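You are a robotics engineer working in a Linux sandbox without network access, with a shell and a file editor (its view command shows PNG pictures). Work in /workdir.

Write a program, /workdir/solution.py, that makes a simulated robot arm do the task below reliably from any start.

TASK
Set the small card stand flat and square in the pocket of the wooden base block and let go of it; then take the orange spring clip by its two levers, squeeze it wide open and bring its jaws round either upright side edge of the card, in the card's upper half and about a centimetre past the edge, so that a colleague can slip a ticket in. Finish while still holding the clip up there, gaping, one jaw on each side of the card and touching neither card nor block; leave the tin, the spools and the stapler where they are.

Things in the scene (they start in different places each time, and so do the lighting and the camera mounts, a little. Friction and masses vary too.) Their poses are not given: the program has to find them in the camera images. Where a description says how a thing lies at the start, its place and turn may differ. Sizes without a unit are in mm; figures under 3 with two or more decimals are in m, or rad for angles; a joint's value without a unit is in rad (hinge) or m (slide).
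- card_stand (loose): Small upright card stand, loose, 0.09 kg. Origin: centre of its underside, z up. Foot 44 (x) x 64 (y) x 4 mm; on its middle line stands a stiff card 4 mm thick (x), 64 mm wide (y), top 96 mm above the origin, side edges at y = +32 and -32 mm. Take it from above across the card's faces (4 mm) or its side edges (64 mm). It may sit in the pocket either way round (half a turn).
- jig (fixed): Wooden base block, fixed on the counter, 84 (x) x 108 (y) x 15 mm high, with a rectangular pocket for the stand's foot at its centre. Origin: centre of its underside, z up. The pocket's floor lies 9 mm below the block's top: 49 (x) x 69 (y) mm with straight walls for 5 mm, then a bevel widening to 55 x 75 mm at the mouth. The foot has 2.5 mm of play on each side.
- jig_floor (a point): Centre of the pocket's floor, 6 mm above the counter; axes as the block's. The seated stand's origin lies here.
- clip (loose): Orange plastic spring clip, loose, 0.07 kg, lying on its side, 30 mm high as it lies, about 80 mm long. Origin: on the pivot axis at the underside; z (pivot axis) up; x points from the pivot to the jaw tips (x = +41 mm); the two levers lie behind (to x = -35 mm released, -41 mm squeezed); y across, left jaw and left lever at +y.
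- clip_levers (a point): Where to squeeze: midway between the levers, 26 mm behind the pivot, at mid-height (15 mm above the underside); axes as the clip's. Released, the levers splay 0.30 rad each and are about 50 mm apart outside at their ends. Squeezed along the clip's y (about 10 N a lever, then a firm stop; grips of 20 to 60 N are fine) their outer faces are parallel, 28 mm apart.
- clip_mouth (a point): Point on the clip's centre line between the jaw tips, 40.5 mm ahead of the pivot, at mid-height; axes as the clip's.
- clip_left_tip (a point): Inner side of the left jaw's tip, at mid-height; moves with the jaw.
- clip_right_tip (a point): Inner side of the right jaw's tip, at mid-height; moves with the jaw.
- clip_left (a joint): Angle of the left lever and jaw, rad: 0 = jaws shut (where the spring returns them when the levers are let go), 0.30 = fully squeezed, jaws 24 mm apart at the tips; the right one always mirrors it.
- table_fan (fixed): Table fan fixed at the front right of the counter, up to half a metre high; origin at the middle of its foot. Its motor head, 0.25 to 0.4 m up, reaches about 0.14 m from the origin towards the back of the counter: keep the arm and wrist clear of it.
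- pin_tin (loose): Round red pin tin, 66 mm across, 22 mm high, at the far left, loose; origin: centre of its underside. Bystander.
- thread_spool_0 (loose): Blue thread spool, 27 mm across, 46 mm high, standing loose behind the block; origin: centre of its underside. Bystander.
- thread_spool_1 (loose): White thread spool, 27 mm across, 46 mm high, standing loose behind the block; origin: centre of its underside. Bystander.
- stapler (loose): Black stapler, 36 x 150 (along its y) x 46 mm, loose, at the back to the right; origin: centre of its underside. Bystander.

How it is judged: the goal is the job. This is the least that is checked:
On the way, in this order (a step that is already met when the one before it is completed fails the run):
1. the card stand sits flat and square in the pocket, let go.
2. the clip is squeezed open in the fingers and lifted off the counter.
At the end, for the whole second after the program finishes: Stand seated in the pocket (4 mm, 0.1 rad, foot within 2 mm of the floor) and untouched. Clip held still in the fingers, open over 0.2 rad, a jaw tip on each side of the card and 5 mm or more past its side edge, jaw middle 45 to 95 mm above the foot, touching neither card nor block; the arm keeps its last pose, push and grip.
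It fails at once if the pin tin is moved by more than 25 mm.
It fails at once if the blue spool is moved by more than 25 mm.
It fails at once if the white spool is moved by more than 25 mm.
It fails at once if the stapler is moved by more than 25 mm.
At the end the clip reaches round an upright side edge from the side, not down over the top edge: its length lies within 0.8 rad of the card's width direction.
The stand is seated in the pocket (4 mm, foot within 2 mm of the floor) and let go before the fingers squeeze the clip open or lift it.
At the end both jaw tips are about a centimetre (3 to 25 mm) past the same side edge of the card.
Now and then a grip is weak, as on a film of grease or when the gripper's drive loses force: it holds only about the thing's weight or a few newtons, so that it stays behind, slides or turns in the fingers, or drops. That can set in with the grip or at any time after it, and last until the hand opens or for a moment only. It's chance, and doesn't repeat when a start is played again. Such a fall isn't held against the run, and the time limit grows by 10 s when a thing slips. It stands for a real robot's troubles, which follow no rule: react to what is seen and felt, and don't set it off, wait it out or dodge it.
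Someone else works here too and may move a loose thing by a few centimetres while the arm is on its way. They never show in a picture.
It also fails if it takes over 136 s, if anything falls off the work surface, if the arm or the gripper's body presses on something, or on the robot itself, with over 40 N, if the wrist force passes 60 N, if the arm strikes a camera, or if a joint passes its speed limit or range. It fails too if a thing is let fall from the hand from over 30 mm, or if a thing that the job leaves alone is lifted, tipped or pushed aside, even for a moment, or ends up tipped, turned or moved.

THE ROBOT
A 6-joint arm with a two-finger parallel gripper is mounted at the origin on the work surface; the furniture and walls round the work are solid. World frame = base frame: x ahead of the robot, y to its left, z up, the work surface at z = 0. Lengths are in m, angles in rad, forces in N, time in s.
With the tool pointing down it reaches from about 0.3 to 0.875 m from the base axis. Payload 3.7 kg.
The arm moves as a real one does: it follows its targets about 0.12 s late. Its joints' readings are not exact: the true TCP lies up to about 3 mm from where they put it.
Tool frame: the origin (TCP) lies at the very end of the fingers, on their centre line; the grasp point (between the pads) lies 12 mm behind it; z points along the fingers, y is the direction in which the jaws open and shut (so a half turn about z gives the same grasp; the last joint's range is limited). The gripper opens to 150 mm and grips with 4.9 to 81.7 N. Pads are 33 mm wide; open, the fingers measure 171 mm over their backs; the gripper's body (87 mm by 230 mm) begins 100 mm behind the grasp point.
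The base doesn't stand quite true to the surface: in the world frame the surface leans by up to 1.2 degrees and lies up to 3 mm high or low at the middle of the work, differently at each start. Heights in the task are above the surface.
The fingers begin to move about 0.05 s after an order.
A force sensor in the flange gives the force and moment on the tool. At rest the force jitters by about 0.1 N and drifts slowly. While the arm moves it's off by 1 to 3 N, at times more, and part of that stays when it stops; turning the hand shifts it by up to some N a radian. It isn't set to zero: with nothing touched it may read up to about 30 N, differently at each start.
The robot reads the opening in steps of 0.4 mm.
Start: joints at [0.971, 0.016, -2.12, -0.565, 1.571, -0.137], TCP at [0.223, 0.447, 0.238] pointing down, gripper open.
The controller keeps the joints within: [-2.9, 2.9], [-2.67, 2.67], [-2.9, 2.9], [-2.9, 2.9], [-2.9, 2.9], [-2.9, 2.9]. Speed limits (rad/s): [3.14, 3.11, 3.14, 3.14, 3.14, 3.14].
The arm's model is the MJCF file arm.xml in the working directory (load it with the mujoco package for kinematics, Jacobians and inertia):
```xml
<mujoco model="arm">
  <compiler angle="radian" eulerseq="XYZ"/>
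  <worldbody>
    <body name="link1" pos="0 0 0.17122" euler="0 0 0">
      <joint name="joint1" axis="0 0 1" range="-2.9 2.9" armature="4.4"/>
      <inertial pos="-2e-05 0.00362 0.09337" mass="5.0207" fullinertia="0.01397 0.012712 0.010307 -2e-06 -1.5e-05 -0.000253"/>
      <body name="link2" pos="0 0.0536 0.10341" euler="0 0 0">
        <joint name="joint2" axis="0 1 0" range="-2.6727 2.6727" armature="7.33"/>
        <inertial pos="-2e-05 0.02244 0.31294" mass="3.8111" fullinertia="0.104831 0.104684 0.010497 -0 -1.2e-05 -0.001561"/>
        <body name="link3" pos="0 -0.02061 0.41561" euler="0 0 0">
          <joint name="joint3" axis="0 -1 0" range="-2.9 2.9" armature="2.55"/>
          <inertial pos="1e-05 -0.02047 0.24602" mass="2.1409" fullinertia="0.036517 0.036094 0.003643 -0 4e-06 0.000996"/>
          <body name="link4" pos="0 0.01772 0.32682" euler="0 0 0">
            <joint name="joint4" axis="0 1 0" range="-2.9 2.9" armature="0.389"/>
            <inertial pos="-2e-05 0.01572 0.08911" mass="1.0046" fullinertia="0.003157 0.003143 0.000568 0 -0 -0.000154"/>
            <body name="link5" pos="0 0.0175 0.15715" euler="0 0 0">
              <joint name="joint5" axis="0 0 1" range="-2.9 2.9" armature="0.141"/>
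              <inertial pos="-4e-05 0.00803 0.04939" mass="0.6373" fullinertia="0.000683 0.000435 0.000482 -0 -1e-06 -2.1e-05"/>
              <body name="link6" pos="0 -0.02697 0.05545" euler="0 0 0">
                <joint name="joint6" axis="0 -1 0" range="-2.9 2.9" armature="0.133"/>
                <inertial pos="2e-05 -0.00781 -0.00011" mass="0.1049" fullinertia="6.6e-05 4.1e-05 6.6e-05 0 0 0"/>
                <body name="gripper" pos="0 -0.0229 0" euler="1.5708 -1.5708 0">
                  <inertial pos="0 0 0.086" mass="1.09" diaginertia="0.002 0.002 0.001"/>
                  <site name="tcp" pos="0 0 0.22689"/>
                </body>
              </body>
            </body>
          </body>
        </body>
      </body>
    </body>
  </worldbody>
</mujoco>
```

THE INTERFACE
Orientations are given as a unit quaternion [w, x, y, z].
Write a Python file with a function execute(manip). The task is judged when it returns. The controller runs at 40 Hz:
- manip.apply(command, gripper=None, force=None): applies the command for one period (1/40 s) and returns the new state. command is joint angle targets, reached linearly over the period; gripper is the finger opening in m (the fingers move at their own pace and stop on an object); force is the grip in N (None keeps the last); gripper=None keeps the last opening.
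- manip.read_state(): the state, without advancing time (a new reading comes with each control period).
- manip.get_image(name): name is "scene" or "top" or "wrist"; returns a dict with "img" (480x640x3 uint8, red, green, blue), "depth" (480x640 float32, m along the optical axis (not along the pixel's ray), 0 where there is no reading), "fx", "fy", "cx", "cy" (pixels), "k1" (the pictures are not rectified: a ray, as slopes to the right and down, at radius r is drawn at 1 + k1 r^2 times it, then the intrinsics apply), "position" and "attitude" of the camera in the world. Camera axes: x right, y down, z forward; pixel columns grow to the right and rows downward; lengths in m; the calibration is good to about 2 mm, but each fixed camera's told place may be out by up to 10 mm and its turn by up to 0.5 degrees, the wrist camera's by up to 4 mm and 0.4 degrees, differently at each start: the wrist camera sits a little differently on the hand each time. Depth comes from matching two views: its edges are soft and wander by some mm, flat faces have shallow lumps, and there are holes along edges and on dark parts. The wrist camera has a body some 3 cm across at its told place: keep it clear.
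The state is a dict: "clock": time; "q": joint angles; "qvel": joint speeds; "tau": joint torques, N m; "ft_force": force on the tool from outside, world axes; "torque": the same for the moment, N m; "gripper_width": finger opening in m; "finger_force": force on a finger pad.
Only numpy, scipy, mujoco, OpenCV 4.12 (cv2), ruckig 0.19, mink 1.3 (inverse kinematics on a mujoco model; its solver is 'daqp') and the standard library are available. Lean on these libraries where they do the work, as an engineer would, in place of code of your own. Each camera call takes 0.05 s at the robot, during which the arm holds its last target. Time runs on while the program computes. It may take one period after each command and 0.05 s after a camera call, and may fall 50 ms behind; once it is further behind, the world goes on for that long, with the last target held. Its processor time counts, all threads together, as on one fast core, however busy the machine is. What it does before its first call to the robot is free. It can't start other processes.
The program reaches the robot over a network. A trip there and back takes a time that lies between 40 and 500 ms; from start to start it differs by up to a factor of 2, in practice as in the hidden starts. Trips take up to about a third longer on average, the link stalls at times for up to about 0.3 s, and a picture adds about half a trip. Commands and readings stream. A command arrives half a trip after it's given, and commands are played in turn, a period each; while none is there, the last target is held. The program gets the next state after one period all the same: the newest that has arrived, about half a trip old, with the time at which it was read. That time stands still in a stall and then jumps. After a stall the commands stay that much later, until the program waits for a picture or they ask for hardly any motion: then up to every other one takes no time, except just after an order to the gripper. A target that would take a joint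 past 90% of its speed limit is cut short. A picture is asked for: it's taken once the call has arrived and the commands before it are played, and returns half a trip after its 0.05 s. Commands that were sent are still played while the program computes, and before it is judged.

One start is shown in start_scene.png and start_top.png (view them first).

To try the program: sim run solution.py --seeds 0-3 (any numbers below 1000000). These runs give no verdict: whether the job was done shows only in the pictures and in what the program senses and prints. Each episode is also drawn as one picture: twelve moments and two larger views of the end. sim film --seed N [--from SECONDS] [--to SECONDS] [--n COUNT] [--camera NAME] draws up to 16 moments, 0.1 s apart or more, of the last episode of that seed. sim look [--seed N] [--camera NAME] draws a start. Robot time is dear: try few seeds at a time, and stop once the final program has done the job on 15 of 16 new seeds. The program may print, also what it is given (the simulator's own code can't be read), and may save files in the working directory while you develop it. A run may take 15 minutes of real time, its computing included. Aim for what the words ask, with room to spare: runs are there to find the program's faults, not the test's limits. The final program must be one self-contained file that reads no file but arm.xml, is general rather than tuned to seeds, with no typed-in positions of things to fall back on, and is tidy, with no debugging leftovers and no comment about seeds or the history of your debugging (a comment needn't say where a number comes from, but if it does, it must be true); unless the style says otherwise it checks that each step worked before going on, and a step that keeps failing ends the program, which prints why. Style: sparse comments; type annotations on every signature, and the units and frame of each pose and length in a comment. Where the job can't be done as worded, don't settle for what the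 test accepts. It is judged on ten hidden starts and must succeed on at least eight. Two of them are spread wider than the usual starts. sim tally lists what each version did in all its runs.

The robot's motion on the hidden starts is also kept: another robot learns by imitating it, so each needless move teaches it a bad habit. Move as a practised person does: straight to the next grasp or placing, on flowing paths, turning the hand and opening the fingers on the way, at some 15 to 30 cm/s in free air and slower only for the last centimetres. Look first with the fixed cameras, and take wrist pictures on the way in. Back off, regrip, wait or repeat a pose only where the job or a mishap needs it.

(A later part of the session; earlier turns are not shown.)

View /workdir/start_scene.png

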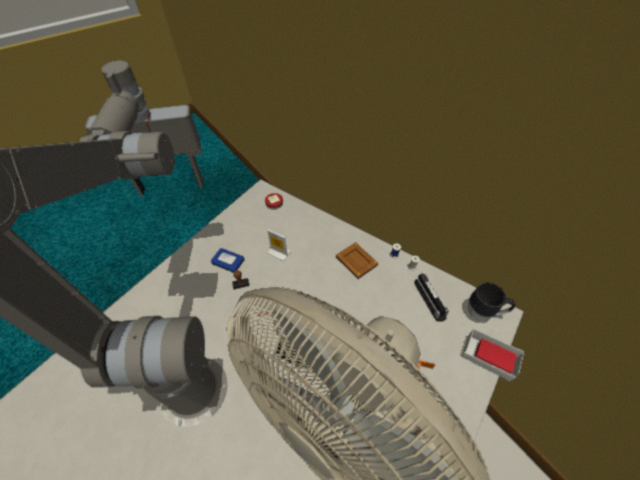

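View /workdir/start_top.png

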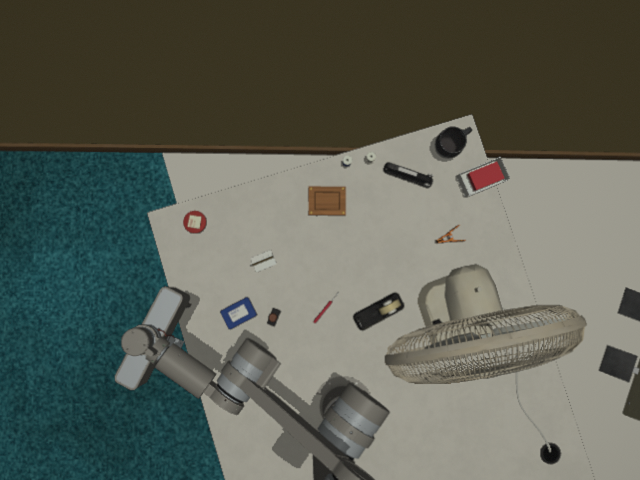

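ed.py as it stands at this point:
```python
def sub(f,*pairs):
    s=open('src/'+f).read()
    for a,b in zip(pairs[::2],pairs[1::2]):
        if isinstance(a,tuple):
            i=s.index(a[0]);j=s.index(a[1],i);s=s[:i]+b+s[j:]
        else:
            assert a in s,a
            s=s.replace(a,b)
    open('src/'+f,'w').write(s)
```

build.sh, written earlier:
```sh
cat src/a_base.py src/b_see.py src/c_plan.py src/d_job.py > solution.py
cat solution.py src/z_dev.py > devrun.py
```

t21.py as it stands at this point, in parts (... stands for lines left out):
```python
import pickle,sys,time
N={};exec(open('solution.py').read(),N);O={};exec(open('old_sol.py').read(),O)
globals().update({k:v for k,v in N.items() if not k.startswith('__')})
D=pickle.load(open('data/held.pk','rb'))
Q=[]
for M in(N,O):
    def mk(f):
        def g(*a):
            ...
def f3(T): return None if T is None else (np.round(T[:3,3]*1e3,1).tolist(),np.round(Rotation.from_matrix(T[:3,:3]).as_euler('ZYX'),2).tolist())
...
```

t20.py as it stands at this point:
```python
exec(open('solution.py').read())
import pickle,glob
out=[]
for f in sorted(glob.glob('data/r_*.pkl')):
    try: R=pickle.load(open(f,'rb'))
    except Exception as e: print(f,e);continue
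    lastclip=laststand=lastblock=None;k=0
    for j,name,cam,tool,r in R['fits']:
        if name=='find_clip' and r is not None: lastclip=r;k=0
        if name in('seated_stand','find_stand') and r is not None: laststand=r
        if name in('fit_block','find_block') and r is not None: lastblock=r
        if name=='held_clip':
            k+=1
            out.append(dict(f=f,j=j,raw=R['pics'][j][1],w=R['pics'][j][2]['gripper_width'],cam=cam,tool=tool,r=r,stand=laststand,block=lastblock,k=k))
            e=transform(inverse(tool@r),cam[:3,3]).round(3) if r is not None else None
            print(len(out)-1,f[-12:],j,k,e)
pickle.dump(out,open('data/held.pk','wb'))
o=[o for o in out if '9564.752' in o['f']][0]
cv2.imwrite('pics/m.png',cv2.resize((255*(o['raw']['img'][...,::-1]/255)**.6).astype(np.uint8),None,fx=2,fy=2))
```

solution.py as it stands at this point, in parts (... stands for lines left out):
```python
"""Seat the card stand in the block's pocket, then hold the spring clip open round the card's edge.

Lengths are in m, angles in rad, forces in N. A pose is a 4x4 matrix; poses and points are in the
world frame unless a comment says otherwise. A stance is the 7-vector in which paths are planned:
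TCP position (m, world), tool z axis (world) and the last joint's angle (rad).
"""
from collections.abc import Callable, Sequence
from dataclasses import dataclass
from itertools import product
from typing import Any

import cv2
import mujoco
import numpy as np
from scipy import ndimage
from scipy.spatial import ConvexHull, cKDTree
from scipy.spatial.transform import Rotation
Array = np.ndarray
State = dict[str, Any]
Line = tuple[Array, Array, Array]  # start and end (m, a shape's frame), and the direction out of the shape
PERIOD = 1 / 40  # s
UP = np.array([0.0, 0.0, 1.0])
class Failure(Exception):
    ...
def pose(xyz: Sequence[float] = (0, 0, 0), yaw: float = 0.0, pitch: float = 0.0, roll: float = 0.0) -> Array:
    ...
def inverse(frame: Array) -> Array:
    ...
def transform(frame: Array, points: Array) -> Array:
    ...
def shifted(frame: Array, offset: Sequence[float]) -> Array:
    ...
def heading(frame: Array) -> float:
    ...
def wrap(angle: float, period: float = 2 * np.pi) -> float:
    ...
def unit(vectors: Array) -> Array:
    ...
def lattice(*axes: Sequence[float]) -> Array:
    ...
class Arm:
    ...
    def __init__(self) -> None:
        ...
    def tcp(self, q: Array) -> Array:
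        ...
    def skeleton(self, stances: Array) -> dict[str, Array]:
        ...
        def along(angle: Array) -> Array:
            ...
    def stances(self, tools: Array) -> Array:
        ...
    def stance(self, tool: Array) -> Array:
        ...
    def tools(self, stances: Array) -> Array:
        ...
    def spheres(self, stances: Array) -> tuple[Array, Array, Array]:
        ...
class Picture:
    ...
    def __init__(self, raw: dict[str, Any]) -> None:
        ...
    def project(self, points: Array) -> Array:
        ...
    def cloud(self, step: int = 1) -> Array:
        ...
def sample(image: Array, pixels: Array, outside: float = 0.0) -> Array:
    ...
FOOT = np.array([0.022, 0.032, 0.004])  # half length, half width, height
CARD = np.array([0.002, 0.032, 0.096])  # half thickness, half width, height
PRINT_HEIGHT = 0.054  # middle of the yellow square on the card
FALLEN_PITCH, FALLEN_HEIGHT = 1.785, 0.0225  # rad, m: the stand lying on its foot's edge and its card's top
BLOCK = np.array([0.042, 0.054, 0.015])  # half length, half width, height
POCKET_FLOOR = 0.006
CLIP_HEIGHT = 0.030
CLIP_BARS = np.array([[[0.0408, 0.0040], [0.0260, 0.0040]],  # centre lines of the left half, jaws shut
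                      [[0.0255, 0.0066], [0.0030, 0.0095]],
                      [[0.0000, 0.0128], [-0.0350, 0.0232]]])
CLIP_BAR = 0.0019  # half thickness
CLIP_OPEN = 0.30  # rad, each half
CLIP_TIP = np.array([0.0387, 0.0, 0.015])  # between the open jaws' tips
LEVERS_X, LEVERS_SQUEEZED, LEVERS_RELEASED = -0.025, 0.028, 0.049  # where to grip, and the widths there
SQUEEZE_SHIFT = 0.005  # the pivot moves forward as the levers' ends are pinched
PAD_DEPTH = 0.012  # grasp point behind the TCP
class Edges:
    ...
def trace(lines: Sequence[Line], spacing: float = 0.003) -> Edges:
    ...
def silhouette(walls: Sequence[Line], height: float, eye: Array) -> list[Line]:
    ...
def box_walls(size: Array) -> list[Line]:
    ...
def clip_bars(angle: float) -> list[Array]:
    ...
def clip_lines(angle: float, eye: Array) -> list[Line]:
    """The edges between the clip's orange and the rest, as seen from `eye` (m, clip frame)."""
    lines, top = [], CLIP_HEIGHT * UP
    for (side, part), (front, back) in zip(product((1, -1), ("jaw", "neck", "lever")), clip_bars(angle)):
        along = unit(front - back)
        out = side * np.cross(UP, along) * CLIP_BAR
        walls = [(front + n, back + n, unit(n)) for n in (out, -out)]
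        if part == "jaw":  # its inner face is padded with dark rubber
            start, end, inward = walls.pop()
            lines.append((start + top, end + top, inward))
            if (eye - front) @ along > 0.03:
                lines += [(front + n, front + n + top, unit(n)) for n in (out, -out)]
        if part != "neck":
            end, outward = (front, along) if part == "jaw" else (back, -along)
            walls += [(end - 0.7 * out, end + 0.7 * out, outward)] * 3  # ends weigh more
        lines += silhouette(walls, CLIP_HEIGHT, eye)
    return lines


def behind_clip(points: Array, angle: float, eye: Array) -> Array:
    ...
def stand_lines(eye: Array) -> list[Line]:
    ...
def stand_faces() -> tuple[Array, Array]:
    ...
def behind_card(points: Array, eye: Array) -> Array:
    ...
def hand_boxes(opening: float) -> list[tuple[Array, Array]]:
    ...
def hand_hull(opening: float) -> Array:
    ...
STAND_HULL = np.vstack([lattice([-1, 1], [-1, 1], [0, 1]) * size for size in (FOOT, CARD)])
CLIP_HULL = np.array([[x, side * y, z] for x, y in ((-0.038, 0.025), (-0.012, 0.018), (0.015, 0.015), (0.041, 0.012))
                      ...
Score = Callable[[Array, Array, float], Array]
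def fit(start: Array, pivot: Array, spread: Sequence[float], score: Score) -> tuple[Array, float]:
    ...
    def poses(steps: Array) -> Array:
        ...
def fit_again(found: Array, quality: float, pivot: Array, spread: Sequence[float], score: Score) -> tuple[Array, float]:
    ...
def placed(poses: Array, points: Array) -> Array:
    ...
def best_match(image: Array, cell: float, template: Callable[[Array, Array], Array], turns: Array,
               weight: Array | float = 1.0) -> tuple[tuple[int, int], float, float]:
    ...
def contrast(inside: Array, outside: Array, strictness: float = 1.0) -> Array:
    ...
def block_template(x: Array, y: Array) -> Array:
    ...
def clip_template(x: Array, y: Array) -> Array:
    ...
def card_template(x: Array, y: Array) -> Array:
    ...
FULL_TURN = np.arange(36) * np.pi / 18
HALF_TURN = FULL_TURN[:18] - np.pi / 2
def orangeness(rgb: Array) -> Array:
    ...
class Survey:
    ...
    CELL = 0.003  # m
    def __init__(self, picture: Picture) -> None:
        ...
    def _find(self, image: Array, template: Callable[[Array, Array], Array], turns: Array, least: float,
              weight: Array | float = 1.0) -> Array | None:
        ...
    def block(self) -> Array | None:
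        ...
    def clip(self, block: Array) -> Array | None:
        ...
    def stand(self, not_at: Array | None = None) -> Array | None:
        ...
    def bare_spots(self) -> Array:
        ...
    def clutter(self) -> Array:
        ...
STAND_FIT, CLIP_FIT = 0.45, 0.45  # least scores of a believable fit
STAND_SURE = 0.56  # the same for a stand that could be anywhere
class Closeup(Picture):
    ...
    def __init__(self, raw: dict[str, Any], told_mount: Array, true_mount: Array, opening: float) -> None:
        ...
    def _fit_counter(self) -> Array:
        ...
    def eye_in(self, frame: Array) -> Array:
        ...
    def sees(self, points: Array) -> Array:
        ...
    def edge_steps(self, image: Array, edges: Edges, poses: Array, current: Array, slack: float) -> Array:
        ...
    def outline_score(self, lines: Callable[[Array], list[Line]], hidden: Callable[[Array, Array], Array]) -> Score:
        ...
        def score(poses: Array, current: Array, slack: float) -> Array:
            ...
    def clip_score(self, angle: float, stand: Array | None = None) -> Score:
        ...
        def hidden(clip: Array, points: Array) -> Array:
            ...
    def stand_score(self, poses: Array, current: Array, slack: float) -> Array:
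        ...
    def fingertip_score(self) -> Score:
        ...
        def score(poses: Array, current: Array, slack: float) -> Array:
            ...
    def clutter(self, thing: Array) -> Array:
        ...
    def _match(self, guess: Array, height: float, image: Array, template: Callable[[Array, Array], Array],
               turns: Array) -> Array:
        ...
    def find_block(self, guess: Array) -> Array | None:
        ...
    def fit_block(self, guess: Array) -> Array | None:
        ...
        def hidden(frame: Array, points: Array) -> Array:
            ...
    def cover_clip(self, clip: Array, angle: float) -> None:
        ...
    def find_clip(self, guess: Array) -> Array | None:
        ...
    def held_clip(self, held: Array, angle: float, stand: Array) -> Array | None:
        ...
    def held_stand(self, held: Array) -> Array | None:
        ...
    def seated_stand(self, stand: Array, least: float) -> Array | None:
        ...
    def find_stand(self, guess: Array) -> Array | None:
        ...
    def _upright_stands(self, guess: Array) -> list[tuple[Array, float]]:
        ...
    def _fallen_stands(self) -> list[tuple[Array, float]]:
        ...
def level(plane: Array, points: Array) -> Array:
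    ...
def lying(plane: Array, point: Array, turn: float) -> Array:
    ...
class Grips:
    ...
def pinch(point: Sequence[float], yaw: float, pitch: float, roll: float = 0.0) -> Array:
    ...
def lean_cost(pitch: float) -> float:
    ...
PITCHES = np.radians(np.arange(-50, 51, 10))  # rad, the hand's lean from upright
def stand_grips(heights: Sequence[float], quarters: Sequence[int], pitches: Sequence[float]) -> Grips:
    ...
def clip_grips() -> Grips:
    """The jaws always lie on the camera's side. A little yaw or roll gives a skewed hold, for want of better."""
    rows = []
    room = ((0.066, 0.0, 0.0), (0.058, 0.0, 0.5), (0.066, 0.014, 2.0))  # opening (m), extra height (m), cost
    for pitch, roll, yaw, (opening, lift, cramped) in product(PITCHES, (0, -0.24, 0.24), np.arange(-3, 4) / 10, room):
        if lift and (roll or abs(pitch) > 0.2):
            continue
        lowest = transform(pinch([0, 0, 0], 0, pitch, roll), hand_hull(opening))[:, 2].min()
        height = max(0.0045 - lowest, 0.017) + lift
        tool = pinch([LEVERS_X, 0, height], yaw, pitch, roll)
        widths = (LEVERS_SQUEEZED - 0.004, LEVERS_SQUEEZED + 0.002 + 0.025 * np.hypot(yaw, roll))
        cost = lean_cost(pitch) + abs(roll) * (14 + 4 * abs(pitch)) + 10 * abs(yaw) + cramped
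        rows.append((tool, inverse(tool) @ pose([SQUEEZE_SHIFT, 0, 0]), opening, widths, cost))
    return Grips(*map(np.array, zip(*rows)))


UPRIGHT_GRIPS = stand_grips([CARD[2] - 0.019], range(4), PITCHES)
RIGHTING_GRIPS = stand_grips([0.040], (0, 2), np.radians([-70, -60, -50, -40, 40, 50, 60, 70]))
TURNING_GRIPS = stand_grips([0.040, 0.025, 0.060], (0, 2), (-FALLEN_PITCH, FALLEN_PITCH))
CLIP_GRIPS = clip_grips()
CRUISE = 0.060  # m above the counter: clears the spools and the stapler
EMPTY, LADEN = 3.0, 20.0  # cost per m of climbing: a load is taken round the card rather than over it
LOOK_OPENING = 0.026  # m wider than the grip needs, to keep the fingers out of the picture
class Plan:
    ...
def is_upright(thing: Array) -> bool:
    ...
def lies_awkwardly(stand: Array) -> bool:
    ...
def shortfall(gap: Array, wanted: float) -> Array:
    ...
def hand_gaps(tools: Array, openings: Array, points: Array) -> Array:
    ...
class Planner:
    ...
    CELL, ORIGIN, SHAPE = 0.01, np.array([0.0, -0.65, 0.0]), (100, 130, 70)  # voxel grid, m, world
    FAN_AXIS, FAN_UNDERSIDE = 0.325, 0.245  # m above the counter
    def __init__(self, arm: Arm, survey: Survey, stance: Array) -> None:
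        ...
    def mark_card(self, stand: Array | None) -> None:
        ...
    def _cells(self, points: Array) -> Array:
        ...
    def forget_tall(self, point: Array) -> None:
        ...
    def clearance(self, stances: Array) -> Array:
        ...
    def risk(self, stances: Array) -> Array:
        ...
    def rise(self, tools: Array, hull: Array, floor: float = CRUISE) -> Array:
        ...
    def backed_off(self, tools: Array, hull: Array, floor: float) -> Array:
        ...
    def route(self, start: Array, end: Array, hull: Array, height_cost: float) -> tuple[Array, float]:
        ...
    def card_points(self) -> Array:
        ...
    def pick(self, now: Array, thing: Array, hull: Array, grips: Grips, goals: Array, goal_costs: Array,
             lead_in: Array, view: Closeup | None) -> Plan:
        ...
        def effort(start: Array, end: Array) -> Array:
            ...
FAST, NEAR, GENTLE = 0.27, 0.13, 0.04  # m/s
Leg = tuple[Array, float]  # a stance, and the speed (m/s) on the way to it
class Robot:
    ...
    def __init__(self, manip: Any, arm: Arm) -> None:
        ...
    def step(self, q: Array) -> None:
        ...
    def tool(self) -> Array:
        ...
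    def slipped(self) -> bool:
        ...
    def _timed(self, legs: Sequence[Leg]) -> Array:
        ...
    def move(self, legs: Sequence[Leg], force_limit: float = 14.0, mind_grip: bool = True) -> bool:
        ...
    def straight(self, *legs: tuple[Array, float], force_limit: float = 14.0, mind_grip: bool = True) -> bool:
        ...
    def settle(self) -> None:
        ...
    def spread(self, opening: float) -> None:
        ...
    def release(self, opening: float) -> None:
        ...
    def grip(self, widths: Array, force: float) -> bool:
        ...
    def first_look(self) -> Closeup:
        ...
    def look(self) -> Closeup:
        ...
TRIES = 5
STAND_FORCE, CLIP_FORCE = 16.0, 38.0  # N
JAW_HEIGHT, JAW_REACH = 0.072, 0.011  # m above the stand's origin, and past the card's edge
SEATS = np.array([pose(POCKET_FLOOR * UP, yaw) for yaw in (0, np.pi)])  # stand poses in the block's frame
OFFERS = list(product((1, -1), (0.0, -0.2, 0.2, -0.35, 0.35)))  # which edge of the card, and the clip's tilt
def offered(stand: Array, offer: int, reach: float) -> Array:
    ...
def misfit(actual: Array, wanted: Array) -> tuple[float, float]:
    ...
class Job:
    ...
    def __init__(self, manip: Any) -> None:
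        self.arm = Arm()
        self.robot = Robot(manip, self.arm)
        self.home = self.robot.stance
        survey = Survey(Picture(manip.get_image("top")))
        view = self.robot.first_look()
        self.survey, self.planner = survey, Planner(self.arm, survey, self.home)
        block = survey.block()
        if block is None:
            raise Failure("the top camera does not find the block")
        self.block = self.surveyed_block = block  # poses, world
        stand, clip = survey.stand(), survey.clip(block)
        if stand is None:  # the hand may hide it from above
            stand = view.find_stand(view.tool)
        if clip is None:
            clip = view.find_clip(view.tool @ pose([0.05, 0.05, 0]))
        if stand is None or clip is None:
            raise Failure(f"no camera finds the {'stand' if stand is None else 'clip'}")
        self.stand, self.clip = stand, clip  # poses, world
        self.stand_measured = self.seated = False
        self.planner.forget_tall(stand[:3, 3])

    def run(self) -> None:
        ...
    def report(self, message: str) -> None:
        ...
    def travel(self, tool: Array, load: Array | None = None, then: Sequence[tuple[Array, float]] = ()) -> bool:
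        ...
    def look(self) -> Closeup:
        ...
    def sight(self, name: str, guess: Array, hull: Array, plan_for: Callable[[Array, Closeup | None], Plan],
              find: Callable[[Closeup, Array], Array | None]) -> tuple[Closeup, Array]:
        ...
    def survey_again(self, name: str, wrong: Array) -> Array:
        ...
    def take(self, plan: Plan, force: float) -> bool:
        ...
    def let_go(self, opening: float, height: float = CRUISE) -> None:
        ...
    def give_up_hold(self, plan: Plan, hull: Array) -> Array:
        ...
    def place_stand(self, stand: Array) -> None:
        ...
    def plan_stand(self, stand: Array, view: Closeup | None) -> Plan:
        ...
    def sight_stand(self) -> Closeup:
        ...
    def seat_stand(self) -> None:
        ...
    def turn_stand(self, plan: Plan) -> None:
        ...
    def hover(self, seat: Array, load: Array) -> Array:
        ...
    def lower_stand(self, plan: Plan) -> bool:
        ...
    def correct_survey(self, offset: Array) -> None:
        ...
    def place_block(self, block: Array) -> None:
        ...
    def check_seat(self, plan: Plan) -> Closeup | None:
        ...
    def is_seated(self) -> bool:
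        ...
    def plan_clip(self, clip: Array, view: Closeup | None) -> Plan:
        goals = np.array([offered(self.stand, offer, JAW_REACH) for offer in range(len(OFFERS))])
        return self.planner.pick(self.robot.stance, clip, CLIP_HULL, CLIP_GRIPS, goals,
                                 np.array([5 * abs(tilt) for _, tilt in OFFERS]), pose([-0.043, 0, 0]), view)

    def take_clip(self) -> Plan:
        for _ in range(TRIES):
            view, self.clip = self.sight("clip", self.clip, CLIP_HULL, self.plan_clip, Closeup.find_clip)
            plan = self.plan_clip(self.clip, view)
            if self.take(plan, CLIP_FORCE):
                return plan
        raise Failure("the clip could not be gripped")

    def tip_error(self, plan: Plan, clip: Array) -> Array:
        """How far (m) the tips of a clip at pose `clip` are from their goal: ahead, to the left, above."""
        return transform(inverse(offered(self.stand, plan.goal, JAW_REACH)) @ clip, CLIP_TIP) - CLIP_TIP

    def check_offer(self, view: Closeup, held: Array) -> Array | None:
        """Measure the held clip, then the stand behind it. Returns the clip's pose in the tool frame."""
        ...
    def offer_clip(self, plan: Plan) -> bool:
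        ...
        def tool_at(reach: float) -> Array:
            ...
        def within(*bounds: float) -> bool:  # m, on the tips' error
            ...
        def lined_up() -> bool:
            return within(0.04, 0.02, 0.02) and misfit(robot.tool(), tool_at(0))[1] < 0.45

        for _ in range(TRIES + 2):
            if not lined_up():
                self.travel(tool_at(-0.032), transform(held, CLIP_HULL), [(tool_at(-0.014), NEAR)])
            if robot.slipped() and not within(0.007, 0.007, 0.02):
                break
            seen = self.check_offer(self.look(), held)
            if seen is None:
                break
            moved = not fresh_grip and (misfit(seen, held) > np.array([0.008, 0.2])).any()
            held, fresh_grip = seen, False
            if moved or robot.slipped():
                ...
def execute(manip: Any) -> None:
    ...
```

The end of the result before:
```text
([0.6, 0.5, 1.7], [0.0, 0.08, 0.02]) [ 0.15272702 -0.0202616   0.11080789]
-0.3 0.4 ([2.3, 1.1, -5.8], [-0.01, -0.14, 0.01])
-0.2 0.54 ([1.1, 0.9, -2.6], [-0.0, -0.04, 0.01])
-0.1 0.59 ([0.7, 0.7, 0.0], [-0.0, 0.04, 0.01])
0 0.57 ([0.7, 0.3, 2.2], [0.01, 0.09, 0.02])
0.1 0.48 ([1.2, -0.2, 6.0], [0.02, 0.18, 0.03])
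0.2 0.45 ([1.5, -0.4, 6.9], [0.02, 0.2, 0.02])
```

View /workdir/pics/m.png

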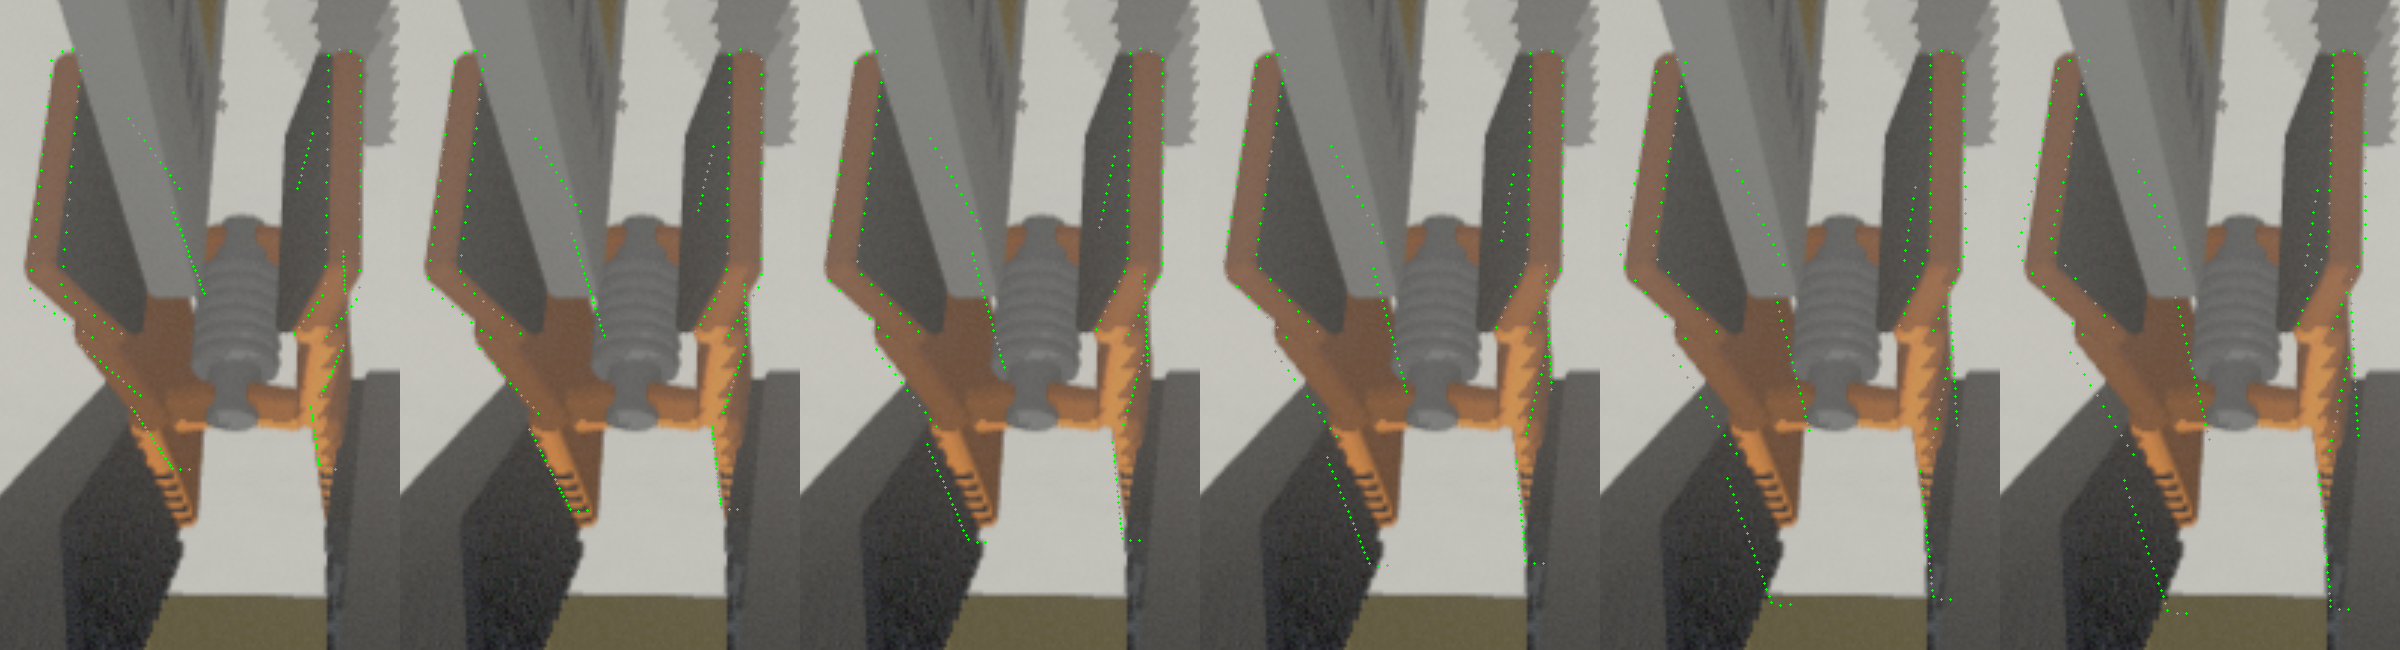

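```bash
cd /workdir && cat > e33.py <<'EOF'
from ed import sub
sub('b_see.py',
"    lines, top = [], CLIP_HEIGHT * UP\n","    lines, top, from_front = [], CLIP_HEIGHT * UP, eye[0] > 0.075\n",
'''            if (eye - front) @ along > 0.03:
                lines += [(front + n, front + n + top, unit(n)) for n in (out, -out)]
''','''            if from_front:
                lines += [(front + n, front + n + top, unit(n)) for n in (out, -out)]
        elif from_front:  # the jaws hide the lower edges behind them
            walls = [wall for wall in walls if (eye - wall[0]) @ wall[2] < 0]
''')
sub('c_plan.py',
"        cost = lean_cost(pitch) + abs(roll) * (14 + 4 * abs(pitch)) + 10 * abs(yaw) + cramped\n",
"        behind_the_card = 3 * max(0.0, pitch - 0.6)  # as the camera sees the clip\n        cost = lean_cost(pitch) + behind_the_card + abs(roll) * (14 + 4 * abs(pitch)) + 10 * abs(yaw) + cramped\n")
EOF
python e33.py && sh build.sh && python t21.py | awk '$2>0.1' && cat > t23.py <<'EOF'
import pickle,glob
N={};exec(open('solution.py').read(),N);O={};exec(open('old_sol.py').read(),O)
globals().update({k:v for k,v in N.items() if not k.startswith('__')})
Q=[]
for M in(N,O):
    def mk(f):
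        def g(*a):
            r=f(*a);Q.append(round(r[1],2));return r
        return g
    M['fit']=mk(M['fit'])
for f in sorted(glob.glob('data/r_*.pkl')):
    R=pickle.load(open(f,'rb'))
    for j,name,cam,tool,r in R['fits']:
        if name=='find_clip' and r is not None:
            raw=R['pics'][j][1];told=inverse(tool)@Picture(raw).camera;true=inverse(tool)@cam;w=R['pics'][j][2]['gripper_width']
            Q.clear();a=O['Closeup'](raw,told,true,w).find_clip(r);qa=list(Q);Q.clear();b=N['Closeup'](raw,told,true,w).find_clip(r)
            d=inverse(a)@b if b is not None else None
            print(f[-12:],transform(inverse(r),cam[:3,3]).round(2),qa,Q,(d[:3,3]*1e3).round(1),round(heading(d),3));break
EOF
python t23.py
```

```text
4 0.3 [0.67] [0.9] [2.5 0.1 2.2] [2.1 0.5 0.5] ([0.87, 0.86], array([ 2.2, -0.4])) 0.27
5 0.3 [0.65] [0.84] [3.  0.2 3.1] [2.3 0.4 0.7] ([0.87, 0.76], array([ 2.6, -0. ])) 0.27
11 0.2 [0.75] [0.77] [ 1.3 -0.7 -1.4] [ 0.8  0.2 -4. ] ([0.63, 0.94], array([ 1.2, -0.5])) 0.27
12 0.2 [0.69] [0.8] [ 1.3 -0.5 -1.8] [ 1.4 -0.8 -1.6] ([0.66, 0.88], array([ 0.5, -0.5])) 0.27
13 0.2 [0.73] [0.83] [ 2.4  3.6 -1.5] [ 2.5  3.6 -1.5] ([0.82, 0.9], array([-0.1, -1.3])) 0.27
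14 0.2 [0.76] [0.85] [ 2.4  3.6 -1.1] [ 2.2  3.6 -1.7] ([0.82, 0.93], array([ 1.3, -2.2])) 0.27
17 0.3 [0.64] [0.89] [ 2.5 -0.6  0.4] [ 2.2 -0.5  0.5] ([0.81, 0.77], array([ 0.3, -0.8])) 0.27
18 0.3 [0.61] [0.79] [ 2.8 -0.6  1.9] [ 2.4 -0.6  1.2] ([0.81, 0.78], array([-0.1, -0.8])) 0.28
19 0.3 [0.68] [0.9] [ 1.4 -0.4  0.6] [ 1.  -0.2 -0.3] ([0.84, 0.81], array([ 0.9, -1.3])) 0.28
20 0.3 [0.62] [0.8] [ 1.7 -0.6  2.2] [ 1.  -0.2  0.4] ([0.85, 0.79], array([ 0. , -0.4])) 0.28
25 0.5 [0.67] [0.89] [ 1.  -0.5 -0.3] [ 1.8 -0.6 -0.2] ([0.86, 0.82], array([-0.3,  0.7])) 0.3
26 0.5 [0.62] [0.85] [ 1.3 -0.5  0.3] [ 1.7 -0.5 -0. ] ([0.86, 0.73], array([0.9, 1.8])) 0.27
27 0.5 [0.67] [0.89] [ 0.7 -0.7 -0.6] [ 1.6 -0.6 -0.4] ([0.85, 0.78], array([-0. , -0.1])) 0.28
28 0.5 [0.6, 0.62, 0.61] [0.85] [ 1.2 -0.7  0.6] [ 1.8 -0.6  0. ] ([0.87, 0.73], array([1. , 1.6])) 0.28
31 0.5 [0.66] [0.89] [ 0.4 -0.8 -0.8] [ 0.8 -0.7 -0.9] ([0.86, 0.86], array([ 0.5, -1.8])) 0.28
32 0.5 [0.6, 0.61, 0.6] [0.85] [ 1.6 -0.9  1.1] [ 1.  -0.7 -0.2] ([0.85, 0.81], array([-0.7, -1.2])) 0.28
48 0.9 [0.34, 0.14, 0.31] [0.68] None [ 1.3  0.5 -1.6] ([0.7, 0.89], array([-0.2,  0.8])) 0.28
49 0.9 [0.33, 0.25, 0.25] [0.66] None [ 1.6  0.3 -1.7] ([0.68, 0.9], array([-0.2,  0.7])) 0.29
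50 0.9 [0.33, 0.19, 0.3] [0.66] None [ 1.3  0.4 -1.7] ([0.7, 0.89], array([-0.4,  0.9])) 0.3
51 0.9 [0.33, 0.29, 0.3] [0.66] None [ 1.4  0.4 -1.8] ([0.7, 0.89], array([-0.1,  0.9])) 0.29
52 0.9 [0.33, 0.26, 0.32] [0.66] None [ 1.4  0.4 -1.7] ([0.68, 0.89], array([-0.4,  0.3])) 0.28
6856.462.pkl [ 0.02 -0.02  0.28] [0.88] [0.95] [-0.  -0.3  0. ] -0.014
6856.479.pkl [ 0.01 -0.01  0.28] [0.92] [0.94] [-0.  -0.2 -0. ] -0.008
6856.715.pkl [ 0.11 -0.01  0.25] [0.9] [0.93] [-0.1 -0.1  0. ] -0.007
6856.779.pkl [ 0.09 -0.1   0.25] [0.68] [0.76] [-0.4 -0.5  0. ] 0.003
7145.584.pkl [ 0.07 -0.08  0.27] [0.77] [0.81] [-0. -0.  0.] -0.002
7146.192.pkl [ 0.01 -0.01  0.28] [0.92] [0.93] [ 0.1 -0.1 -0. ] -0.005
7146.332.pkl [ 0.01 -0.02  0.28] [0.88] [0.94] [-0.  -0.2  0. ] -0.012
7146.405.pkl [ 0.1  -0.01  0.25] [0.83] [0.88] [-0.1 -0.1 -0. ] -0.005
7199.531.pkl [ 0.11 -0.02  0.25] [0.89] [0.92] [-0.2 -0.2  0. ] -0.008
7201.182.pkl [-0.03 -0.02  0.29] [0.83] [0.9] [ 0.3 -0.3  0. ] -0.016
7205.181.pkl [ 0.02 -0.02  0.27] [0.73] [0.77] [ 0.  -0.1  0. ] -0.003
7225.760.pkl [ 0.18 -0.01  0.2 ] [0.84] [0.83] [ 0.1 -0.2 -0. ] -0.005
7563.703.pkl [ 0.02 -0.01  0.28] [0.92] [0.94] [ 0.1 -0.2  0. ] -0.008
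7666.240.pkl [ 0.01 -0.02  0.28] [0.88] [0.94] [-0.1 -0.2  0. ] -0.013
7725.675.pkl [ 0.18 -0.01  0.2 ] [0.83] [0.82] [ 0.2 -0.2  0. ] -0.006
8009.928.pkl [ 0.02 -0.01  0.28] [0.92] [0.94] [ 0.  -0.2 -0. ] -0.009
8010.576.pkl [ 0.14 -0.03  0.22] [0.83] [0.89] [-0.1 -0.4 -0. ] -0.011
8145.452.pkl [-0.18 -0.03  0.29] [0.79] [0.82] [ 0.  -0.1 -0. ] -0.003
8145.493.pkl [-0.04 -0.02  0.28] [0.78] [0.82] [ 0.  -0.1  0. ] -0.005
8381.563.pkl [ 0.02 -0.02  0.28] [0.73] [0.78] [ 0.  -0.2 -0. ] -0.007
8477.280.pkl [ 0.02 -0.02  0.28] [0.86] [0.95] [ 0.  -0.3  0. ] -0.016
8477.355.pkl [ 0.02 -0.02  0.28] [0.78] [0.84] [ 0.  -0.2  0. ] -0.009
9342.650.pkl [ 0.01 -0.03  0.28] [0.77] [0.87] [ 0.1 -0.3 -0. ] -0.015
9564.752.pkl [0.21 0.   0.17] [0.7] [0.69] [0.1 0.  0. ] -0.0
9564.805.pkl [-0.19 -0.01  0.28] [0.92] [0.92] [ 0. -0.  0.] -0.001
9564.810.pkl [ 0.02 -0.03  0.28] [0.74] [0.79] [ 0.1 -0.1  0. ] -0.006
9564.837.pkl [-0.03 -0.02  0.29] [0.85] [0.92] [ 0.2 -0.2 -0. ] -0.013
```

```bash
cd /workdir && cat > e34.py <<'EOF'
from ed import sub
sub('a_base.py',"from dataclasses import dataclass\n","from dataclasses import dataclass, replace\n")
sub('d_job.py',
"        self.stand_measured = self.seated = False\n","        self.stand_measured = self.seated = False\n        self.clip_grips = CLIP_GRIPS\n",
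"clip, CLIP_HULL, CLIP_GRIPS, goals,","clip, CLIP_HULL, self.clip_grips, goals,",
'''            if seen is None:
                break
''','''            if seen is None:
                if not robot.slipped():
                    self.distrust(plan)
                break
''',
'''    def tip_error(''','''    def distrust(self, plan: Plan) -> None:
        """Prefer another lean of the hand next time: with this one the camera could not check the hold."""
        same_lean = np.abs(self.clip_grips.held[:, 2, 0] - plan.held[2, 0]) < 0.06
        self.clip_grips = replace(self.clip_grips, cost=self.clip_grips.cost + 2.0 * same_lean)

    def tip_error(''')
EOF
python e34.py && sh build.sh && awk 'length>120{print FILENAME":"FNR": "length}' solution.py; sim run devrun.py --seeds 103-110 > log1.txt 2>&1; grep -E "^seed|peaks|data/| s: |Giving|STOP|Error|held_|pick" log1.txt | cut -c1-190
```

```text
seed 103: ran (25.79 s, 1.87 s of it while the program computed)
  peaks (forces smoothed over 0.04 s; joint_speed as a share of its limit): {'wrist_N': 7.44, 'joint_speed': 0.54}; upsets: ['card_stand was moved 18 mm at 4.4 s']
    data/r_1799220077.713.pkl
       pick ([-0.0, 0.524, -0.0], np.int64(0), np.float64(0.086), [64.0, 42.0, 86.0]) 
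       pick ([-0.0, 0.524, -0.0], np.int64(0), np.float64(0.086), [49.0, 25.0, 86.0]) 
       held_stand ([0.1, 0.3, -0.9], [0.0, -0.007, -0.003]) [0.88]
     13.4 s: the stand is seated
       pick ([0.0, 0.0, -0.24], np.int64(0), np.float64(0.066), [127.0, 138.0, 36.0]) 
       pick ([0.0, 0.0, -0.24], np.int64(0), np.float64(0.066), [123.0, 139.0, 36.0]) 
       held_clip ([0.6, 0.8, -0.7], [0.024, 0.038, 0.057]) [0.61]
       held_clip ([1.3, 1.0, 1.6], [0.012, -0.04, 0.041]) [0.77]
     24.1 s: the open clip is round the card's edge
seed 104: ran (28.3 s, 2.08 s of it while the program computed)
  peaks (forces smoothed over 0.04 s; joint_speed as a share of its limit): {'wrist_N': 6.34, 'joint_speed': 0.54}
    data/r_1799220078.362.pkl
       pick ([-1.571, 0.0, -0.0], np.int64(0), np.float64(0.044), [23.0, 26.0, 25.0]) 
       pick ([-1.571, 0.0, -0.0], np.int64(0), np.float64(0.044), [28.0, 28.0, 26.0]) 
       held_stand ([0.2, -0.6, -1.0], [0.003, -0.006, -0.006]) [0.81]
     13.3 s: the stand is seated
       pick ([-0.2, 0.0, -0.0], np.int64(0), np.float64(0.066), [148.0, 146.0, 99.0]) 
       pick ([-0.2, 0.0, -0.0], np.int64(0), np.float64(0.066), [142.0, 145.0, 99.0]) 
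       held_clip ([2.2, 1.1, -1.3], [0.062, -0.009, 0.015]) [0.85]
       held_clip ([-0.6, 0.1, -0.5], [0.005, 0.023, 0.0]) [0.81]
     26.6 s: the open clip is round the card's edge
seed 105: stopped at 15.75 s: the arm or the gripper's body pressed on something with over 40 N (arm forearm on table_fan_c0) (15.75 s, 1.28 s of it while the program computed)
  peaks (forces smoothed over 0.04 s; joint_speed as a share of its limit): {'wrist_N': 5.84, 'joint_speed': 0.3}; upsets: ['card_stand was moved 29 mm at 2.5 s']
    data/r_1799220079.031.pkl
       pick ([1.571, 0.0, -0.0], np.int64(0), np.float64(0.044), [165.0, 162.0, 62.0]) 
       pick ([1.571, 0.0, -0.0], np.int64(0), np.float64(0.044), [173.0, 170.0, 62.0]) 
       held_stand ([-0.9, -1.0, -0.4], [-0.008, 0.014, 0.003]) [0.79]
     10.8 s: the stand is seated
       pick ([-0.136, -0.507, 0.275], np.int64(5), np.float64(0.066), [3.0, -16.0, 49.0]) 
       pick ([-0.136, -0.507, 0.275], np.int64(5), np.float64(0.066), [2.0, -13.0, 49.0]) 
seed 106: ran (23.56 s, 2.08 s of it while the program computed)
  peaks (forces smoothed over 0.04 s; joint_speed as a share of its limit): {'wrist_N': 6.51, 'joint_speed': 0.54}
    data/r_1799220078.317.pkl
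       pick ([1.571, 0.175, -0.0], np.int64(0), np.float64(0.044), [45.0, 53.0, 67.0]) 
       pick ([1.571, 0.175, -0.0], np.int64(0), np.float64(0.044), [37.0, 46.0, 67.0]) 
       held_stand ([-0.4, -1.5, -0.8], [0.005, 0.01, 0.005]) [0.86]
     12.2 s: the stand is seated
       pick ([0.0, 0.0, -0.0], np.int64(0), np.float64(0.066), [114.0, 132.0, 64.0]) 
       pick ([0.0, 0.0, -0.0], np.int64(0), np.float64(0.066), [109.0, 129.0, 64.0]) 
       held_clip ([-0.3, -0.2, -0.2], [0.003, 0.039, 0.0]) [0.67]
       held_clip ([-0.1, 0.1, -0.5], [0.002, 0.002, 0.002]) [0.59, 0.59, 0.59]
     21.7 s: the open clip is round the card's edge
seed 107: ran (23.37 s, 2.02 s of it while the program computed)
  peaks (forces smoothed over 0.04 s; joint_speed as a share of its limit): {'wrist_N': 6.61, 'joint_speed': 0.54}
    data/r_1799220131.795.pkl
       pick ([-1.571, 0.0, -0.0], np.int64(0), np.float64(0.044), [176.0, 170.0, 61.0]) 
       pick ([-1.571, 0.0, -0.0], np.int64(0), np.float64(0.044), [169.0, 163.0, 60.0]) 
       held_stand ([-0.1, 0.5, -1.1], [0.007, -0.005, 0.003]) [0.77]
     11.6 s: the stand is seated
       pick ([0.0, -0.524, -0.0], np.int64(0), np.float64(0.066), [57.0, 28.0, 128.0]) 
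       pick ([0.0, -0.524, -0.0], np.int64(0), np.float64(0.066), [59.0, 31.0, 128.0]) 
       held_clip ([2.8, -0.7, -3.5], [-0.021, -0.058, -0.023]) [0.77]
       held_clip ([-0.0, -0.0, -0.4], [0.0, 0.01, -0.005]) [0.79]
     21.6 s: the open clip is round the card's edge
seed 108: ran (22.57 s, 2.07 s of it while the program computed)
  peaks (forces smoothed over 0.04 s; joint_speed as a share of its limit): {'wrist_N': 6.12, 'joint_speed': 0.54}; upsets: ['card_stand was moved 27 mm at 2.7 s']
    data/r_1799220140.260.pkl
       pick ([1.571, 0.175, -0.0], np.int64(0), np.float64(0.044), [160.0, 161.0, 23.0]) 
       pick ([1.571, 0.175, -0.0], np.int64(0), np.float64(0.044), [154.0, 135.0, 30.0]) 
       held_stand ([-0.1, -0.5, -0.3], [-0.006, 0.004, 0.003]) [0.86]
     11.3 s: the stand is seated
       pick ([0.0, 0.0, -0.0], np.int64(0), np.float64(0.066), [58.0, 71.0, 45.0]) 
       pick ([0.0, 0.0, -0.0], np.int64(0), np.float64(0.066), [53.0, 66.0, 45.0]) 
       held_clip ([-0.5, 0.1, 0.3], [0.011, 0.04, 0.004]) [0.76]
       held_clip ([-0.4, 0.0, -0.1], [0.0, 0.013, -0.003]) [0.74]
     20.8 s: the open clip is round the card's edge
seed 109: ran (23.91 s, 1.84 s of it while the program computed)
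  peaks (forces smoothed over 0.04 s; joint_speed as a share of its limit): {'wrist_N': 5.79, 'joint_speed': 0.37}
    data/r_1799220149.437.pkl
       pick ([-0.0, 0.524, -0.0], np.int64(0), np.float64(0.086), [70.0, 30.0, 141.0]) 
       pick ([-0.0, 0.524, -0.0], np.int64(0), np.float64(0.086), [55.0, 30.0, 130.0]) 
       held_stand ([-1.1, -0.3, -0.4], [-0.002, 0.007, -0.003]) [0.86]
     13.4 s: the stand is seated
       pick ([-0.0, 0.349, -0.0], np.int64(0), np.float64(0.066), [159.0, 158.0, 51.0]) 
       pick ([-0.0, 0.349, -0.0], np.int64(0), np.float64(0.066), [160.0, 158.0, 51.0]) 
       held_clip ([0.7, 0.1, 2.3], [-0.001, 0.043, 0.018]) [0.9]
       held_clip ([0.3, 0.0, -0.5], [0.0, -0.012, 0.001]) [0.82]
     22.2 s: the open clip is round the card's edge
seed 110: ran (25.92 s, 2.12 s of it while the program computed)
  peaks (forces smoothed over 0.04 s; joint_speed as a share of its limit): {'wrist_N': 6.01, 'joint_speed': 0.54}
    data/r_1799220156.170.pkl
       pick ([1.571, 0.175, -0.0], np.int64(0), np.float64(0.044), [43.0, 47.0, 111.0]) 
       pick ([1.571, 0.175, -0.0], np.int64(0), np.float64(0.044), [39.0, 42.0, 111.0]) 
       held_stand ([-0.3, 0.3, -0.6], [-0.016, 0.004, -0.004]) [0.86]
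     13.7 s: the stand is seated
       pick ([0.0, 0.0, -0.0], np.int64(0), np.float64(0.066), [159.0, 157.0, 138.0]) 
       pick ([-0.0, 0.0, -0.0], np.int64(0), np.float64(0.066), [159.0, 157.0, 138.0]) 
       held_clip ([-0.1, 0.1, -1.6], [0.011, 0.049, 0.001]) [0.88]
       held_clip ([-0.1, 0.1, -0.6], [-0.001, 0.004, -0.001]) [0.85]
     24.1 s: the open clip is round the card's edge
seed 103 drawn, picture: /workdir/pics/film_55_103.png
seed 104 drawn, picture: /workdir/pics/film_55_104.png
seed 105 drawn, picture: /workdir/pics/film_55_105.png
seed 106 drawn, picture: /workdir/pics/film_55_106.png
seed 107 drawn, picture: /workdir/pics/film_55_107.png
seed 108 drawn, picture: /workdir/pics/film_55_108.png
seed 109 drawn, picture: /workdir/pics/film_55_109.png
seed 110 drawn, picture: /workdir/pics/film_55_110.png
```

View /workdir/pics/film_55_105.png

```bash
cd /workdir && grep -A22 "^seed 105: " log1.txt | cut -c1-200; ls data | head -80; ls t*.py
```

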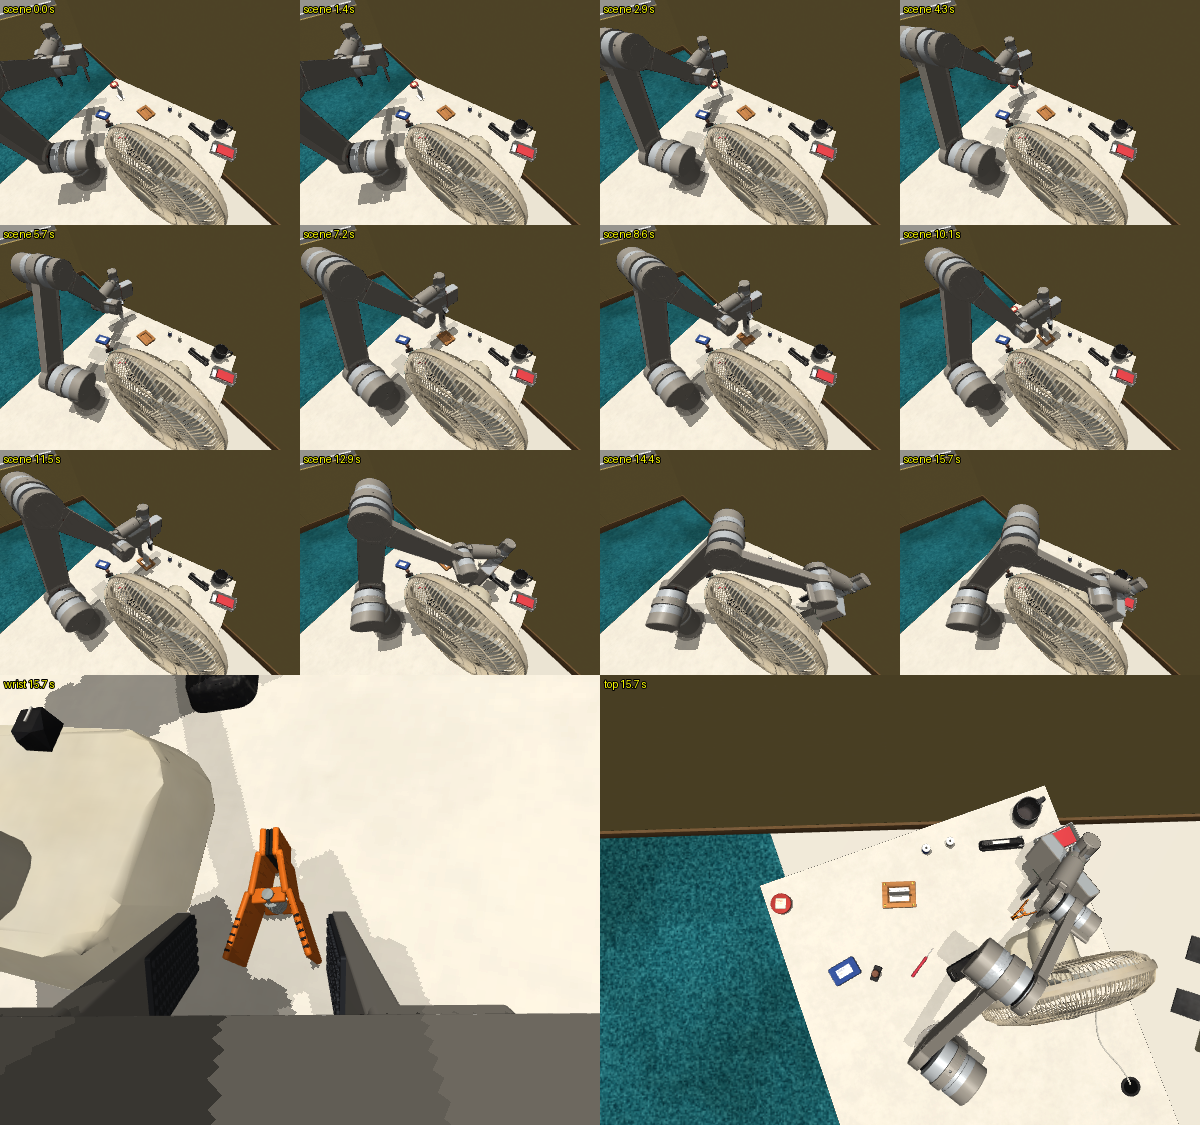

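```text
seed 105: stopped at 15.75 s: the arm or the gripper's body pressed on something with over 40 N (arm forearm on table_fan_c0) (15.75 s, 1.28 s of it while the program computed)
  peaks (forces smoothed over 0.04 s; joint_speed as a share of its limit): {'wrist_N': 5.84, 'joint_speed': 0.3}; upsets: ['card_stand was moved 29 mm at 2.5 s']
  printed:
    data/r_1799220079.031.pkl
       pick ([1.571, 0.0, -0.0], np.int64(0), np.float64(0.044), [165.0, 162.0, 62.0]) 
       look [2.1, 3.7, -1.0] [0.8]
       find_stand (([478.4, 381.4, 1.9], [-0.048, 0.008, -0.003]), 'd', [12.0, -1.1, 1.9]) [0.84]
       is_seated ([-45.5, 246.5, 1.9], [-0.048, 0.008, -0.003]) 
       pick ([1.571, 0.0, -0.0], np.int64(0), np.float64(0.044), [173.0, 170.0, 62.0]) 
       grip (True, 5.45, 0.0049, 16.0) 
       held_stand ([-0.9, -1.0, -0.4], [-0.008, 0.014, 0.003]) [0.79]
       fit_block (([502.5, 114.0, 2.1], [0.009, 0.01, -0.003]), 'd', [0.6, -2.9, 0.0]) [0.66]
       look [2.1, 3.7, -1.0] [0.78]
       fit_block (([502.3, 114.5, 2.2], [0.01, 0.011, -0.004]), 'd', [-0.2, 0.5, 0.1]) [0.85]
       seated_stand (([502.5, 113.5, 8.2], [-0.002, 0.016, -0.006]), 'd', [-0.1, -0.5, 0.1]) [0.85]
       is_seated ([0.1, -1.0, 6.0], [-0.012, 0.006, -0.002]) 
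     10.8 s: the stand is seated
       pick ([-0.136, -0.507, 0.275], np.int64(5), np.float64(0.066), [3.0, -16.0, 49.0]) 
       look [2.0, 3.7, -1.0] [0.78]
       find_clip (([432.0, -282.6, 2.7], [2.122, -0.005, 0.011]), 'd', [-1.4, -1.1, 2.7]) [0.84]
       pick ([-0.136, -0.507, 0.275], np.int64(5), np.float64(0.066), [2.0, -13.0, 49.0]) 
seed 106: ran (23.56 s, 2.08 s of it while the program computed)
  peaks (forces smoothed over 0.04 s; joint_speed as a share of its limit): {'wrist_N': 6.51, 'joint_speed': 0.54}
held.pk
p_1799214981.810.pkl
p_1799214981.830.pkl
p_1799214982.432.pkl
p_1799214984.064.pkl
p_1799214995.404.pkl
p_1799214995.523.pkl
p_1799214995.870.pkl
p_1799215000.135.pkl
p_1799215010.794.pkl
p_1799215010.869.pkl
p_1799215011.549.pkl
p_1799215014.758.pkl
r_1799216856.462.pkl
r_1799216856.479.pkl
r_1799216856.715.pkl
r_1799216856.779.pkl
r_1799217145.584.pkl
r_1799217146.192.pkl
r_1799217146.332.pkl
r_1799217146.405.pkl
r_1799217199.531.pkl
r_1799217201.182.pkl
r_1799217205.181.pkl
r_1799217225.760.pkl
r_1799217563.703.pkl
r_1799217666.240.pkl
r_1799217725.675.pkl
r_1799218009.928.pkl
r_1799218010.576.pkl
r_1799218145.452.pkl
r_1799218145.493.pkl
r_1799218381.563.pkl
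r_1799218477.280.pkl
r_1799218477.355.pkl
r_1799218575.575.pkl
r_1799218575.612.pkl
r_1799219037.115.pkl
r_1799219037.188.pkl
r_1799219342.650.pkl
r_1799219342.812.pkl
r_1799219564.752.pkl
r_1799219564.805.pkl
r_1799219564.810.pkl
r_1799219564.837.pkl
r_1799220077.713.pkl
r_1799220078.317.pkl
r_1799220078.362.pkl
r_1799220079.031.pkl
r_1799220131.795.pkl
r_1799220140.260.pkl
r_1799220149.437.pkl
r_1799220156.170.pkl
w_1799215862.652.pkl
w_1799215868.289.pkl
x575.pkl
x612.pkl
t1.py
t10.py
t11.py
t12.py
t13.py
t2.py
t20.py
t21.py
t22.py
t23.py
t3.py
t4.py
t5.py
t6.py
t7.py
t8.py
t9.py
```

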